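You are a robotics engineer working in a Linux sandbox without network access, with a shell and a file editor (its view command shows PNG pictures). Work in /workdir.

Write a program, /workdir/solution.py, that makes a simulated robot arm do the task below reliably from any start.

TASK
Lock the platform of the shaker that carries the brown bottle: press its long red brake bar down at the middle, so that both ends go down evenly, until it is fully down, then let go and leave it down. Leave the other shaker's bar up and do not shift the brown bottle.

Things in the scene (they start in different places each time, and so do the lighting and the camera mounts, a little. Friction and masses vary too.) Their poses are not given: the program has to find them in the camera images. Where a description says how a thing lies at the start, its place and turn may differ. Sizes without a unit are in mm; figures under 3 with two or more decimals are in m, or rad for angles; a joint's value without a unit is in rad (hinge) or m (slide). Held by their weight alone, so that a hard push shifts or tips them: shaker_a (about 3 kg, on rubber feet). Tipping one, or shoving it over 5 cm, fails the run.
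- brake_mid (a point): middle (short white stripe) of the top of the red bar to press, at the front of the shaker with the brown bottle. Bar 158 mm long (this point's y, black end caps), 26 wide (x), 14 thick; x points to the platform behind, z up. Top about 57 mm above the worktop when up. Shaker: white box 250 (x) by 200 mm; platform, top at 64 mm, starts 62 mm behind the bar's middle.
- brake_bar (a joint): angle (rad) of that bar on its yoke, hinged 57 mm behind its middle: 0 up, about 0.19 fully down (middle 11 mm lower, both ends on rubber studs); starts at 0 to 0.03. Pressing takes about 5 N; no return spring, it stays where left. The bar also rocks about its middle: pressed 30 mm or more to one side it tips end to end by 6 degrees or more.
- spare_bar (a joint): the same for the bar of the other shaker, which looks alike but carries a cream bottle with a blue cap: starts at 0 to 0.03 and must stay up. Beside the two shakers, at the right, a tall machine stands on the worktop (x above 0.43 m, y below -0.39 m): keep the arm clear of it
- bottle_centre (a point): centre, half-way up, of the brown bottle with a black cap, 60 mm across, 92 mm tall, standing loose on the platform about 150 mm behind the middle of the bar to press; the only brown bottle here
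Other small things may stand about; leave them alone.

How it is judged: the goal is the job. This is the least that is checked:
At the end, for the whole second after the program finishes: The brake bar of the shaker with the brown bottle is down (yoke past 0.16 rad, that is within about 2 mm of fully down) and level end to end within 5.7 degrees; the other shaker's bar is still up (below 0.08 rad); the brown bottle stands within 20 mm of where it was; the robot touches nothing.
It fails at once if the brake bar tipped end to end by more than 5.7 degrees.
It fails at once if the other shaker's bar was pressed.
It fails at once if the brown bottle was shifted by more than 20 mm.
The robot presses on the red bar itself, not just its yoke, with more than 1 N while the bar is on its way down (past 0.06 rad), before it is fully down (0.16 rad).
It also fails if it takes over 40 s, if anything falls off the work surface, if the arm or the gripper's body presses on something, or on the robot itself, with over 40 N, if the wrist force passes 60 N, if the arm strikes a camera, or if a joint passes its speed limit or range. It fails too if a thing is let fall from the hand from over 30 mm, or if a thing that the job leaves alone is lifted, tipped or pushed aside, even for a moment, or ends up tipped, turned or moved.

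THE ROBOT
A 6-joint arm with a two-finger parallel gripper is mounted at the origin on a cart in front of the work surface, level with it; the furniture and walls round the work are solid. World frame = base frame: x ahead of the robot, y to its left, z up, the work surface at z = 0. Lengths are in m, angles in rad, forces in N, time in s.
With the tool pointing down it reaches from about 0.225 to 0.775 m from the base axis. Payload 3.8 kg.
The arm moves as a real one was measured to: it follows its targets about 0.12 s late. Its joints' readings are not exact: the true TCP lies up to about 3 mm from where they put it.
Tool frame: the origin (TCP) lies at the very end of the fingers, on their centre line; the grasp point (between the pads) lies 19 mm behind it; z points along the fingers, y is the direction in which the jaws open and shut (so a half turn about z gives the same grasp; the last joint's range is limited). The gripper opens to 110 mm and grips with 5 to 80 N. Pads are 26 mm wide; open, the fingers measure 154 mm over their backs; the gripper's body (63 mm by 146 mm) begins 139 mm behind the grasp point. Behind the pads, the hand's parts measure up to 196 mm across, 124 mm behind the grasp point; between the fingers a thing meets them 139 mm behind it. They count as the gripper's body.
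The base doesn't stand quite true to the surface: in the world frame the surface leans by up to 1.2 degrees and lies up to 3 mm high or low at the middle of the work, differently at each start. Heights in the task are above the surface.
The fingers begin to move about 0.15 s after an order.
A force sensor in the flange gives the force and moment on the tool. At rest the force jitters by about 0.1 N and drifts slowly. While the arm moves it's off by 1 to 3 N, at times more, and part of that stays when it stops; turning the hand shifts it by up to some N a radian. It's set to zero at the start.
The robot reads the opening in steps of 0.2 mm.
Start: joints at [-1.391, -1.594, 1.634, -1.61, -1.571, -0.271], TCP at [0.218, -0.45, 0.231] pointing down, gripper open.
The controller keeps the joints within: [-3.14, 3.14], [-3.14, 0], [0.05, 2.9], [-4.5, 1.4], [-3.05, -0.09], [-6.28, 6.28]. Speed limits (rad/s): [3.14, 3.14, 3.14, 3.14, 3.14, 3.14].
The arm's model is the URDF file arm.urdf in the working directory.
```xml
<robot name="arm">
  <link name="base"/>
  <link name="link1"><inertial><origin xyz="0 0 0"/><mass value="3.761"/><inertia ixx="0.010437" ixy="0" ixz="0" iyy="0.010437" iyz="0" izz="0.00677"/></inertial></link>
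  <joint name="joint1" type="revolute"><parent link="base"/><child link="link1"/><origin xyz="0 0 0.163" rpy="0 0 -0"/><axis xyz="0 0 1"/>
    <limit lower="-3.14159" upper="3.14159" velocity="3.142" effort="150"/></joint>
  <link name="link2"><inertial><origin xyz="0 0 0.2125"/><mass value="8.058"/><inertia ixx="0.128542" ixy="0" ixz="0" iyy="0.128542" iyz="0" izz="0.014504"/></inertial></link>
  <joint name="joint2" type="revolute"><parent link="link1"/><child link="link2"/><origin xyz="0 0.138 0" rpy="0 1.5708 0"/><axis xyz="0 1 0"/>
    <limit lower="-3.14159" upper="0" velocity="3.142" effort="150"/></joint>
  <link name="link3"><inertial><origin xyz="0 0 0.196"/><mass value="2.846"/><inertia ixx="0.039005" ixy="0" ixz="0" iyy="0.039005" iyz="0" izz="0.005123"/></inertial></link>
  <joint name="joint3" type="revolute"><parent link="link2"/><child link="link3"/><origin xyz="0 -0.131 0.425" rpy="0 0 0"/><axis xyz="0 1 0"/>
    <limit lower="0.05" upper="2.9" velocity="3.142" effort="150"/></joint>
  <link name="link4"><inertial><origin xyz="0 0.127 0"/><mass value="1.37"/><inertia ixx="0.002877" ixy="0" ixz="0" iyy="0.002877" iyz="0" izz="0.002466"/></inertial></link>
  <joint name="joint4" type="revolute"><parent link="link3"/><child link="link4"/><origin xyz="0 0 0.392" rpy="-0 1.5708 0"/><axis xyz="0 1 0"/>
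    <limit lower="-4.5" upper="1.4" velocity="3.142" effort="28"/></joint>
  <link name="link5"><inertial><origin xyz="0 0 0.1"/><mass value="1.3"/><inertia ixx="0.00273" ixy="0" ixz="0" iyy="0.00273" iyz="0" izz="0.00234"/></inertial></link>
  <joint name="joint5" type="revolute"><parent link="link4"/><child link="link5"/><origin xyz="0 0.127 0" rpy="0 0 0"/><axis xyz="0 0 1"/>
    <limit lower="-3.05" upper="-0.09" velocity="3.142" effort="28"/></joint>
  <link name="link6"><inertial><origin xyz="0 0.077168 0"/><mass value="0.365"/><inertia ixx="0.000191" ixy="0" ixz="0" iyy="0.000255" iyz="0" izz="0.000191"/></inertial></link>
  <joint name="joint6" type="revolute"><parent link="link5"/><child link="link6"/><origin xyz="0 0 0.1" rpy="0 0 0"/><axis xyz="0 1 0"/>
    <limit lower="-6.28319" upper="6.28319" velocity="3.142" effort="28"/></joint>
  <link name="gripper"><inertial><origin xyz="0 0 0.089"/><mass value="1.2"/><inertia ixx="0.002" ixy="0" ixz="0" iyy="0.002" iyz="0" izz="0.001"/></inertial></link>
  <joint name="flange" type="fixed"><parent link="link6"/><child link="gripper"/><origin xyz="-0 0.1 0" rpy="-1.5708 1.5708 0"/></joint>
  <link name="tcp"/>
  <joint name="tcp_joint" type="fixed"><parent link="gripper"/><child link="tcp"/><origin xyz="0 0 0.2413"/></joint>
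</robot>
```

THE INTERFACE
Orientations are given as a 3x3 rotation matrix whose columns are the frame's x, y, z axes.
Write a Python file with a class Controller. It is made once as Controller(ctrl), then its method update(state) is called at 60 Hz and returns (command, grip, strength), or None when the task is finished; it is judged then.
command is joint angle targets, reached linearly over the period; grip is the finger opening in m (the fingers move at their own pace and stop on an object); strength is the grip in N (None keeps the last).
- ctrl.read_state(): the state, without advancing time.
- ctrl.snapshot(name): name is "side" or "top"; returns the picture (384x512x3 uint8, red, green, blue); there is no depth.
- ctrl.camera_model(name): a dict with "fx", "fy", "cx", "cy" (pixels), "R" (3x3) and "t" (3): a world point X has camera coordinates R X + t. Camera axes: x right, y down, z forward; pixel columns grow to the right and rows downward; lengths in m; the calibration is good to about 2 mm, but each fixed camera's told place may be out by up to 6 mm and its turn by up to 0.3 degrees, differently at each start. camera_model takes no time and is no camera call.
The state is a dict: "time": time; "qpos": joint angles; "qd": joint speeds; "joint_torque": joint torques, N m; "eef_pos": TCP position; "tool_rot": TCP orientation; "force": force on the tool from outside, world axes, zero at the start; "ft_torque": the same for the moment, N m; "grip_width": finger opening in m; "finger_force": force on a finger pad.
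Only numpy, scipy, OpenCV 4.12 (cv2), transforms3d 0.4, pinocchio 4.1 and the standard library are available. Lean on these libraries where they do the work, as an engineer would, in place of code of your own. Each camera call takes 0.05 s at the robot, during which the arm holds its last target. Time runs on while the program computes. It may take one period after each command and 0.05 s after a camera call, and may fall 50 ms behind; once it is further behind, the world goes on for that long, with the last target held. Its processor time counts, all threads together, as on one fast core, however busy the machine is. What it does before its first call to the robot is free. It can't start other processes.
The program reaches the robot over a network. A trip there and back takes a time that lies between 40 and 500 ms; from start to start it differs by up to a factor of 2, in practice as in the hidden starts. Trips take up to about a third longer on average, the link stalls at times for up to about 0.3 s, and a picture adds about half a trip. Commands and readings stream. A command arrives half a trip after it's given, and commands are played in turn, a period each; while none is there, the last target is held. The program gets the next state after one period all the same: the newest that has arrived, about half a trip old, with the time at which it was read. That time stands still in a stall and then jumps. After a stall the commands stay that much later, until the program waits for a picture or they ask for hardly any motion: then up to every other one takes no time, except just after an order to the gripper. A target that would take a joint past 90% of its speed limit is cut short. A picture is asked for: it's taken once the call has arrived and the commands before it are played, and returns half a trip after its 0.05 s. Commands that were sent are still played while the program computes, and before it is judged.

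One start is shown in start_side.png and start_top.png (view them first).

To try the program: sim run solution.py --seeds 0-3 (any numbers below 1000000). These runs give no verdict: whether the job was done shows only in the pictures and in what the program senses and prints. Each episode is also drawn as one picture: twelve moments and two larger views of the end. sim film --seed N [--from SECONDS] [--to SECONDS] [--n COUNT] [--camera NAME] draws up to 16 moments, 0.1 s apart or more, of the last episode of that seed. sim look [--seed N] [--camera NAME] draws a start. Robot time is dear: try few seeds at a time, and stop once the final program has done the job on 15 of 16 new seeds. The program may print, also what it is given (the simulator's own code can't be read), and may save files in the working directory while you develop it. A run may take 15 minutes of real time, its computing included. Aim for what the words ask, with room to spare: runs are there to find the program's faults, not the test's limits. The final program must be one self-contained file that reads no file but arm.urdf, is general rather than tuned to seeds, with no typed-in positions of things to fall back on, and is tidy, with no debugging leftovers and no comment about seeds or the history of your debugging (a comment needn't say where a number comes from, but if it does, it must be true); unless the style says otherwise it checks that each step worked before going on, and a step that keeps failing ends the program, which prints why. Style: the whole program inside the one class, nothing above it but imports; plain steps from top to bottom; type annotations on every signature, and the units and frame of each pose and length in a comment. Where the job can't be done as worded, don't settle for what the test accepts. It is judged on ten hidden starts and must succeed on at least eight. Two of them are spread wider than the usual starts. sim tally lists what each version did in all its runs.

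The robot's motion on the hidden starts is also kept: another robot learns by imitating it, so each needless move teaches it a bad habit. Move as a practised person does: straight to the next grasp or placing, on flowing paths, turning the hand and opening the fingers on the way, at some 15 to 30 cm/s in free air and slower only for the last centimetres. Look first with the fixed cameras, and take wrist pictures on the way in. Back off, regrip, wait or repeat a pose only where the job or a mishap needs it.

```bash
cd /workdir; ls -la; sim --help; nproc
```

View /workdir/start_side.png

View /workdir/start_top.png

```text
total 476
drwxr-xr-x  3 agent agent   4096 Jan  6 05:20 .
drwxr-xr-x 23 root  root    4096 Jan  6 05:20 ..
-rw-r--r--  1 agent agent   2853 Jan  1  1970 arm.urdf
drwxr-xr-x  2 agent agent   4096 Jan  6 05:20 pics
-rw-r--r--  1 agent agent 203882 Jan  1  1970 start_side.png
-rw-r--r--  1 agent agent 263436 Jan  1  1970 start_top.png
usage: sim [-h] {run,look,film,tally} ...

positional arguments:
  {run,look,film,tally}

options:
  -h, --help            show this help message and exit
4
```

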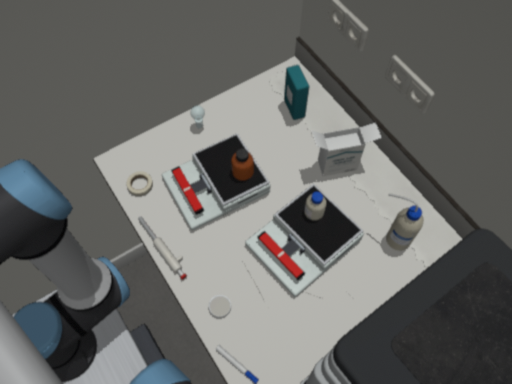

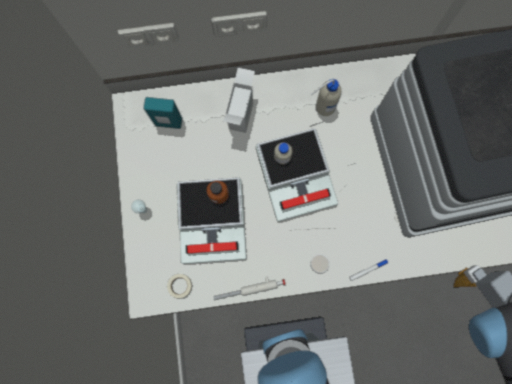

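```bash
cd /workdir; sim run --help; sim look --help; sim film --help; ls pics; mkdir -p dev
cat > dev/probe.py <<'E'
import numpy as np, pickle, time, os
class Controller:
    def __init__(s, ctrl):
        d={}
        d['s0']=ctrl.read_state()
        for n in ('top','side'):
            d[n]=ctrl.snapshot(n); d[n+'_m']=ctrl.camera_model(n)
            print(n,d[n+'_m'], ctrl.read_state()['time'])
        print(d['s0'])
        pickle.dump(d,open('/workdir/dev/p_%d.pkl'%time.time_ns(),'wb'))
    def update(s,state): return None
E
sim run dev/probe.py --seeds 0-3; ls dev pics
```

```text
usage: sim run [-h] [--seeds SEEDS] [--film] program

positional arguments:
  program

options:
  -h, --help     show this help message and exit
  --seeds SEEDS
  --film
usage: sim look [-h] [--seed SEED] [--camera CAMERA]

options:
  -h, --help       show this help message and exit
  --seed SEED
  --camera CAMERA
usage: sim film [-h] [--seed SEED] [--from START] [--to STOP] [--n N]
                [--camera CAMERA]

options:
  -h, --help       show this help message and exit
  --seed SEED
  --from START
  --to STOP
  --n N
  --camera CAMERA
seed 0: ran (1.92 s)
  peaks (forces smoothed over 0.04 s; joint_speed as a share of its limit): {'wrist_N': 0.03, 'joint_speed': 0.0}
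  printed:
    top {'fx': 450.6879518340892, 'fy': 450.6879518340892, 'cx': 261.7889070726661, 'cy': 195.5786328581137, 'R': array([[-0.00448867, -0.9999394 , -0.01005254],
           [-0.97886128,  0.00644915, -0.20442357],
           [ 0.20447601,  0.00892245, -0.97883091]]), 't': array([0.06668074, 0.60546528, 1.30807186])} 0.2083
    side {'fx': 516.7683624681949, 'fy': 516.7683624681949, 'cx': 251.45428604672165, 'cy': 199.7424481544928, 'R': array([[ 0.81772356, -0.57525115, -0.02035424],
           [-0.51703594, -0.71850971, -0.4652071 ],
           [ 0.2529862 ,  0.39093467, -0.88496783]]), 't': array([-0.44598649,  0.37661775,  1.25512922])} 0.55
    {'time': 0.0, 'qpos': array([-1.391328, -1.59432 ,  1.63386 , -1.610292, -1.5708  , -0.27138 ]), 'qd': array([ 6.25094061e-04, -8.83767596e-04, -2.72668761e-03,  1.07187744e-04,
           -2.33154266e-03,  5.18987479e-05]), 'joint_torque': array([-1.96018851e-01, -2.29145418e+01, -2.45939051e+01, -2.85630651e+00,
           -1.95341943e-02,  8.10287012e-03]), 'eef_pos': array([ 0.21782988, -0.45002578,  0.23108234]), 'tool_rot': array([[-4.35729251e-01,  9.00077785e-01, -1.15268282e-05],
           [ 9.00077784e-01,  4.35729251e-01,  4.29591598e-05],
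           [ 4.36891617e-05,  8.34352048e-06, -9.99999999e-01]]), 'force': array([0., 0., 0.]), 'ft_torque': array([-6.89360063e-05, -9.69951632e-04,  5.86733829e-04]), 'finger_force': 0.0, 'grip_width': 0.11044000000000001}
seed 1: ran (1.79 s)
  peaks (forces smoothed over 0.04 s; joint_speed as a share of its limit): {'wrist_N': 0.03, 'joint_speed': 0.0}
  printed:
    top {'fx': 450.6879518340892, 'fy': 450.6879518340892, 'cx': 261.7889070726661, 'cy': 195.5786328581137, 'R': array([[-0.01893833, -0.99980934,  0.00475567],
           [-0.98619987,  0.01789766, -0.16458883],
           [ 0.16447234, -0.00780708, -0.9863508 ]]), 't': array([0.05749419, 0.57278637, 1.32550619])} 0.1667
    side {'fx': 516.7683624681949, 'fy': 516.7683624681949, 'cx': 251.45428604672165, 'cy': 199.7424481544928, 'R': array([[ 0.83133798, -0.55546728, -0.01825582],
           [-0.50962341, -0.74879827, -0.42377485],
           [ 0.22172314,  0.36160372, -0.90558357]]), 't': array([-0.46270522,  0.3561939 ,  1.28775037])} 0.4167
    {'time': 0.0, 'qpos': array([-1.391292, -1.594284,  1.633812, -1.610328, -1.570788, -0.271284]), 'qd': array([-0.0001023 ,  0.00056087, -0.00212891,  0.00043048,  0.00223102,
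            0.00175043]), 'joint_torque': array([ 3.85737055e-01, -2.33312802e+01, -2.45500292e+01, -2.82920822e+00,
            5.02807353e-02,  1.87844401e-02]), 'eef_pos': array([ 0.2178558 , -0.45004856,  0.2310922 ]), 'tool_rot': array([[-4.35675245e-01,  9.00103928e-01,  8.84882352e-06],
           [ 9.00103928e-01,  4.35675245e-01, -2.12750352e-06],
           [-5.77018764e-06,  7.03796019e-06, -1.00000000e+00]]), 'force': array([0., 0., 0.]), 'ft_torque': array([0.01124229, 0.00749443, 0.00423622]), 'finger_force': 0.0, 'grip_width': 0.11044000000000001}
seed 2: ran (1.78 s)
  peaks (forces smoothed over 0.04 s; joint_speed as a share of its limit): {'wrist_N': 0.02, 'joint_speed': 0.0}
  printed:
    top {'fx': 450.6879518340892, 'fy': 450.6879518340892, 'cx': 261.7889070726661, 'cy': 195.5786328581137, 'R': array([[-0.0288463 , -0.99932919, -0.02256237],
           [-0.97869273,  0.03282683, -0.20268927],
           [ 0.20329396,  0.01623479, -0.97898314]]), 't': array([0.06969405, 0.58733433, 1.33200505])} 0.2333
    side {'fx': 516.7683624681949, 'fy': 516.7683624681949, 'cx': 251.45428604672165, 'cy': 199.7424481544928, 'R': array([[ 0.8362364 , -0.54820123, -0.01356846],
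           [-0.4857555 , -0.72904519, -0.48221852],
           [ 0.25446077,  0.40983963, -0.87594588]]), 't': array([-0.46290563,  0.39751853,  1.26008953])} 0.4333
    {'time': 0.0, 'qpos': array([-1.391244, -1.594284,  1.633836, -1.610292, -1.570836, -0.271248]), 'qd': array([-5.57669318e-05, -1.13169349e-03,  1.48495852e-03,  9.77358642e-04,
            1.26774582e-03, -1.78701713e-03]), 'joint_torque': array([-3.30399075e-01, -2.28715849e+01, -2.46005787e+01, -2.86197208e+00,
           -2.90861888e-02, -1.45319304e-02]), 'eef_pos': array([ 0.21785756, -0.45002052,  0.2310768 ]), 'tool_rot': array([[-4.35686046e-01,  9.00098698e-01, -4.90947608e-05],
           [ 9.00098697e-01,  4.35686048e-01,  4.83360681e-05],
           [ 6.48971343e-05, -2.31307799e-05, -9.99999998e-01]]), 'force': array([0., 0., 0.]), 'ft_torque': array([-0.00017258,  0.00163326,  0.00123163]), 'finger_force': 0.0, 'grip_width': 0.11044000000000001}
seed 3: ran (1.93 s)
  peaks (forces smoothed over 0.04 s; joint_speed as a share of its limit): {'wrist_N': 0.04, 'joint_speed': 0.0}
  printed:
    top {'fx': 450.6879518340892, 'fy': 450.6879518340892, 'cx': 261.7889070726661, 'cy': 195.5786328581137, 'R': array([[-0.01212683, -0.99986465, -0.01111813],
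           [-0.97823475,  0.01416645, -0.20701711],
           [ 0.20714659,  0.00836568, -0.97827415]]), 't': array([0.05926049, 0.58372193, 1.32065347])} 0.2333
    side {'fx': 516.7683624681949, 'fy': 516.7683624681949, 'cx': 251.45428604672165, 'cy': 199.7424481544928, 'R': array([[ 0.84673102, -0.53118412,  0.02983311],
           [-0.45449736, -0.75135898, -0.47842641],
           [ 0.27654789,  0.39153941, -0.87762074]]), 't': array([-0.47159527,  0.35660068,  1.25082665])} 0.5417
    {'time': 0.0, 'qpos': array([-1.39128 , -1.594284,  1.633788, -1.610292, -1.57074 , -0.271296]), 'qd': array([-0.0008318 ,  0.00119435,  0.00110128,  0.00089297,  0.00035313,
           -0.0014026 ]), 'joint_torque': array([-5.08698998e-01, -2.33664780e+01, -2.45643764e+01, -2.81013960e+00,
           -5.79471020e-02, -2.97182927e-03]), 'eef_pos': array([ 0.21787665, -0.45003936,  0.2311004 ]), 'tool_rot': array([[-4.35696847e-01,  9.00093470e-01,  5.39348528e-05],
           [ 9.00093471e-01,  4.35696847e-01,  1.82503420e-05],
           [-7.07223170e-06,  5.64980254e-05, -9.99999998e-01]]), 'force': array([0., 0., 0.]), 'ft_torque': array([-0.00885043,  0.00138622,  0.00674691]), 'finger_force': 0.0, 'grip_width': 0.11044000000000001}
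4 run
dev:
p_1799212886361102301.pkl
p_1799212886415154747.pkl
p_1799212886507140272.pkl
p_1799212886537412918.pkl
probe.py

pics:
```

```bash
cd /workdir; sim look --seed 5; sim look --seed 6 --camera top; ls . pics; cat > dev/mont.py <<'E'
import pickle,glob,cv2,numpy as np
rows=[]
for f in sorted(glob.glob('dev/p_*.pkl')):
    d=pickle.load(open(f,'rb'))
    rows.append(np.hstack([d['top'],d['side']])[:,:,::-1])
    for n in('top','side'):
        m=d[n+'_m'];print(n,-m['R'].T@m['t'])
cv2.imwrite('dev/m.png',np.vstack(rows))
E
python3 dev/mont.py
```

View /workdir/dev/m.png

```text
picture: /workdir/pics/look_1.png
picture: /workdir/pics/look_2.png
.:
arm.urdf
dev
pics
start_side.png
start_top.png

pics:
look_1.png
look_2.png
top [0.30604168 0.02874215 1.42462932]
side [ 0.259552   -0.48039109  1.28918012]
top [0.29816685 0.03993504 1.41346044]
side [ 0.21547494 -0.47231672  1.28242775]
top [0.32549651 0.05110076 1.40482286]
side [ 0.2418882  -0.47662427  1.27687652]
top [0.34796159 0.05758002 1.40141491]
side [ 0.28066512 -0.45595555  1.30866453]
```

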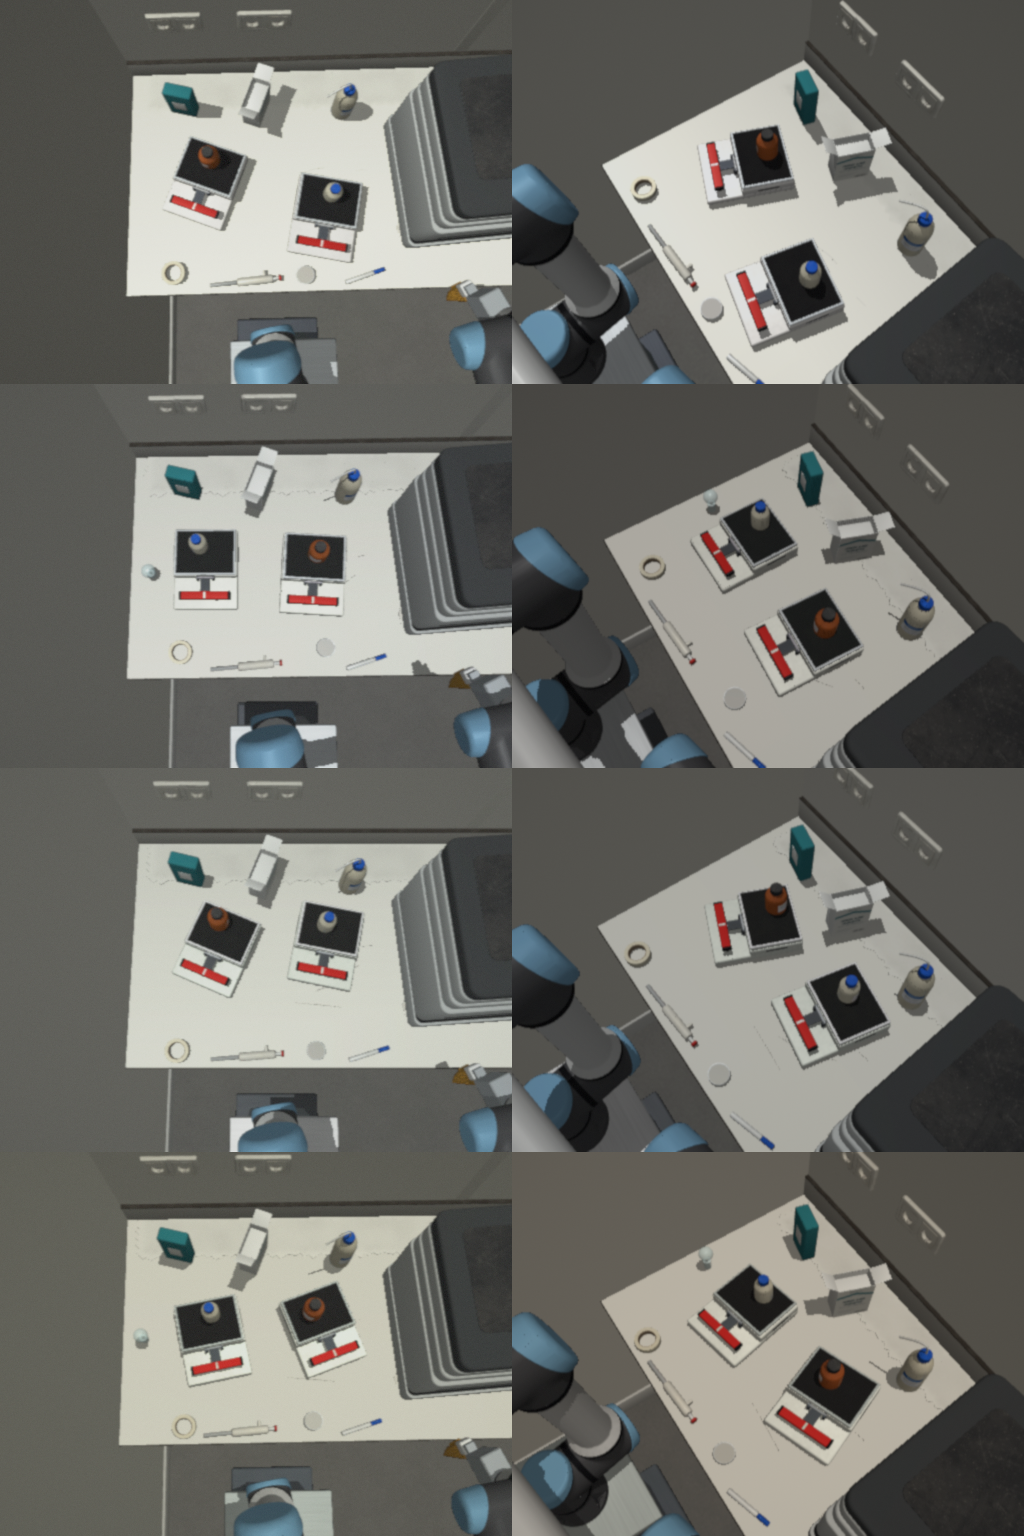

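```bash
cd /workdir; cat > dev/zoom.py <<'E'
import pickle,glob,cv2,numpy as np
fs=sorted(glob.glob('dev/p_*.pkl'))
d=pickle.load(open(fs[0],'rb'))
a=cv2.resize(d['top'][120:280,150:380,::-1],None,fx=5,fy=5,interpolation=cv2.INTER_CUBIC)
b=cv2.resize(d['side'][110:350,160:390,::-1],None,fx=5,fy=5,interpolation=cv2.INTER_CUBIC)
cv2.imwrite('dev/m.png',np.vstack([a,b]))
h=cv2.cvtColor(d['top'],cv2.COLOR_RGB2HSV)
np.set_printoptions(linewidth=250)
print(d['top'][243,292:355].T); print(d['top'][234:252,310].T);print(h[142:172:2,196:222:2].transpose(2,0,1))
E
python3 dev/zoom.py
```

View /workdir/dev/m.png

View /workdir/pics/look_1.png

```text
[[220 222 218 191 156 142 154 166 173 172 170 169 171 177 181 182 182 183 184 184 186 185 184 184 183 184 183 186 194 210 209 194 185 180 181 179 181 178 180 179 177 177 178 176 175 176 174 172 171 172 175 178 176 165 161 171 195 206 209 210 187
  146 126]
 [220 221 218 190 153 129 121 113 106  92  75  59  51  52  52  50  48  50  49  49  49  51  49  50  47  49  49  67 122 181 180 125  71  47  47  42  46  43  44  46  42  47  48  51  54  59  61  69  82  96 108 121 130 136 150 170 195 205 208 210 186
  146 125]
 [215 216 212 184 149 124 116 109 101  89  71  56  50  49  47  44  43  47  44  44  46  47  45  45  43  44  45  62 116 174 173 120  67  42  43  39  43  38  41  41  39  41  45  44  50  55  59  66  76  92 104 116 125 130 145 163 188 198 201 202 179
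  139 118]]
[[224 224 214 179 176 181 180 184 184 184 173 168 207 221 222 222 223 222]
 [224 224 207 134  63  51  41  49  47  49  52 117 196 220 221 221 223 222]
 [218 218 200 127  60  45  38  47  43  44  50 111 189 215 217 216 218 217]]
[[[ 30   0   0  60  70  68  66  34  33  30  33  33  33]
  [ 60  30 105 120   8  12  15  30  60  53  40  33  30]
  [140  30   0  10   8  12  11  11   9   6  83  78  60]
  [  0   0  10  12  23  20  45  11  11  11   7 150  75]
  [ 30  11  11  11   0  45  45  20  10  11  10   0  30]
  [ 30   9  11   9  30  15  45  15   9  10  12  14  40]
  [  0  10  11  10  15  60   0  90  10  11  11  10   0]
  [  0  10  11  10  11  30  38  14  11  10  12  11   9]
  [ 40   8  11  11  10  11  11  13  11  11  11  11  10]
  [ 60  10  10  11  11  11  10  11  11  11  12  11  16]
  [  0  60  11  11  11  11  11  11  12  12  12  13  13]
  [ 15 120  20  11  10  10  10  10  14  11  12  17 120]
  [120  60 110  23  10   6  11  10  11  11  13  18 140]
  [ 60 135 135  10   6  12   7  12  14  16  23  30 128]
  [ 90  30 150  10 165  40  30  60   0 110  15 150   0]]

 [[  7  12   0   4   7   7   7  10  13  10  10  12  12]
  [  7   6  24   6  24  43  33   4   6   5  11  11  11]
  [ 21   6   7  69  85  54  77 136 119  14   8   7   8]
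  [ 12  20 124  83  13  11   7  39 151 157  60   9   6]
  [ 13 105 157  54   7   7   7  10  79 170 169  30   7]
  [ 12 141 165  55   4   8   7   8  65 168 166 136  26]
  [  7 159 174 108   8   4   4   4  87 159 166 119   0]
  [  0 156 183 156  71   9  21  79 168 158 161 129  51]
  [ 20 122 172 173 176 165 151 165 161 173 167 162  77]
  [  7  35 163 177 181 179 171 167 173 170 181 162 108]
  [ 13  12  83 159 180 175 183 173 184 173 166 189  66]
  [ 13  13  16  49  86 127 160 168 181 188 174 154   9]
  [ 13  12  19  20  37  42  95 163 146 179 163  35  26]
  [ 12  13  13  20  30  64  98 158 161 136  35  34  32]
  [ 12  12   7  20  14  20   7   7   0  21  14  19   7]]

 [[ 39  43  47  64 114 150 184 201 211 220 220 220 220]
  [ 37  40  42  41  42  59  77 116 157 194 207 216 217]
  [ 37  40  39  67  75  71  80  90  86  90 122 176 199]
  [ 41  39  78  95  76  70  69  72  88  86  55  54  89]
  [ 39  61 125  76  69  70  69  73  68  81  71  42  37]
  [ 41  87 141  79  67  67  70  68  55  76  77  43  30]
  [ 38 101 145  99  68  68  69  58  53  80  77  58  28]
  [ 40 100 149 124  68  54  48  42  73  84  81  67  35]
  [ 39  75 144 146 129  96  81  88  90  87  78  63  40]
  [ 39  44 111 143 142 134 121 116 109  90  72  63  40]
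  [ 40  41  68 112 122 127 117 106  90  75  69  58  35]
  [ 39  40  47  88 101  92  83  79  72  69  66  48  27]
  [ 40  42  41  50  83  91  75  69  70  67  50  36  30]
  [ 43  39  39  39  43  52  60  55  49  43  29  30  32]
  [ 41  42  37  39  37  39  35  38  35  36  37  41  37]]]
```

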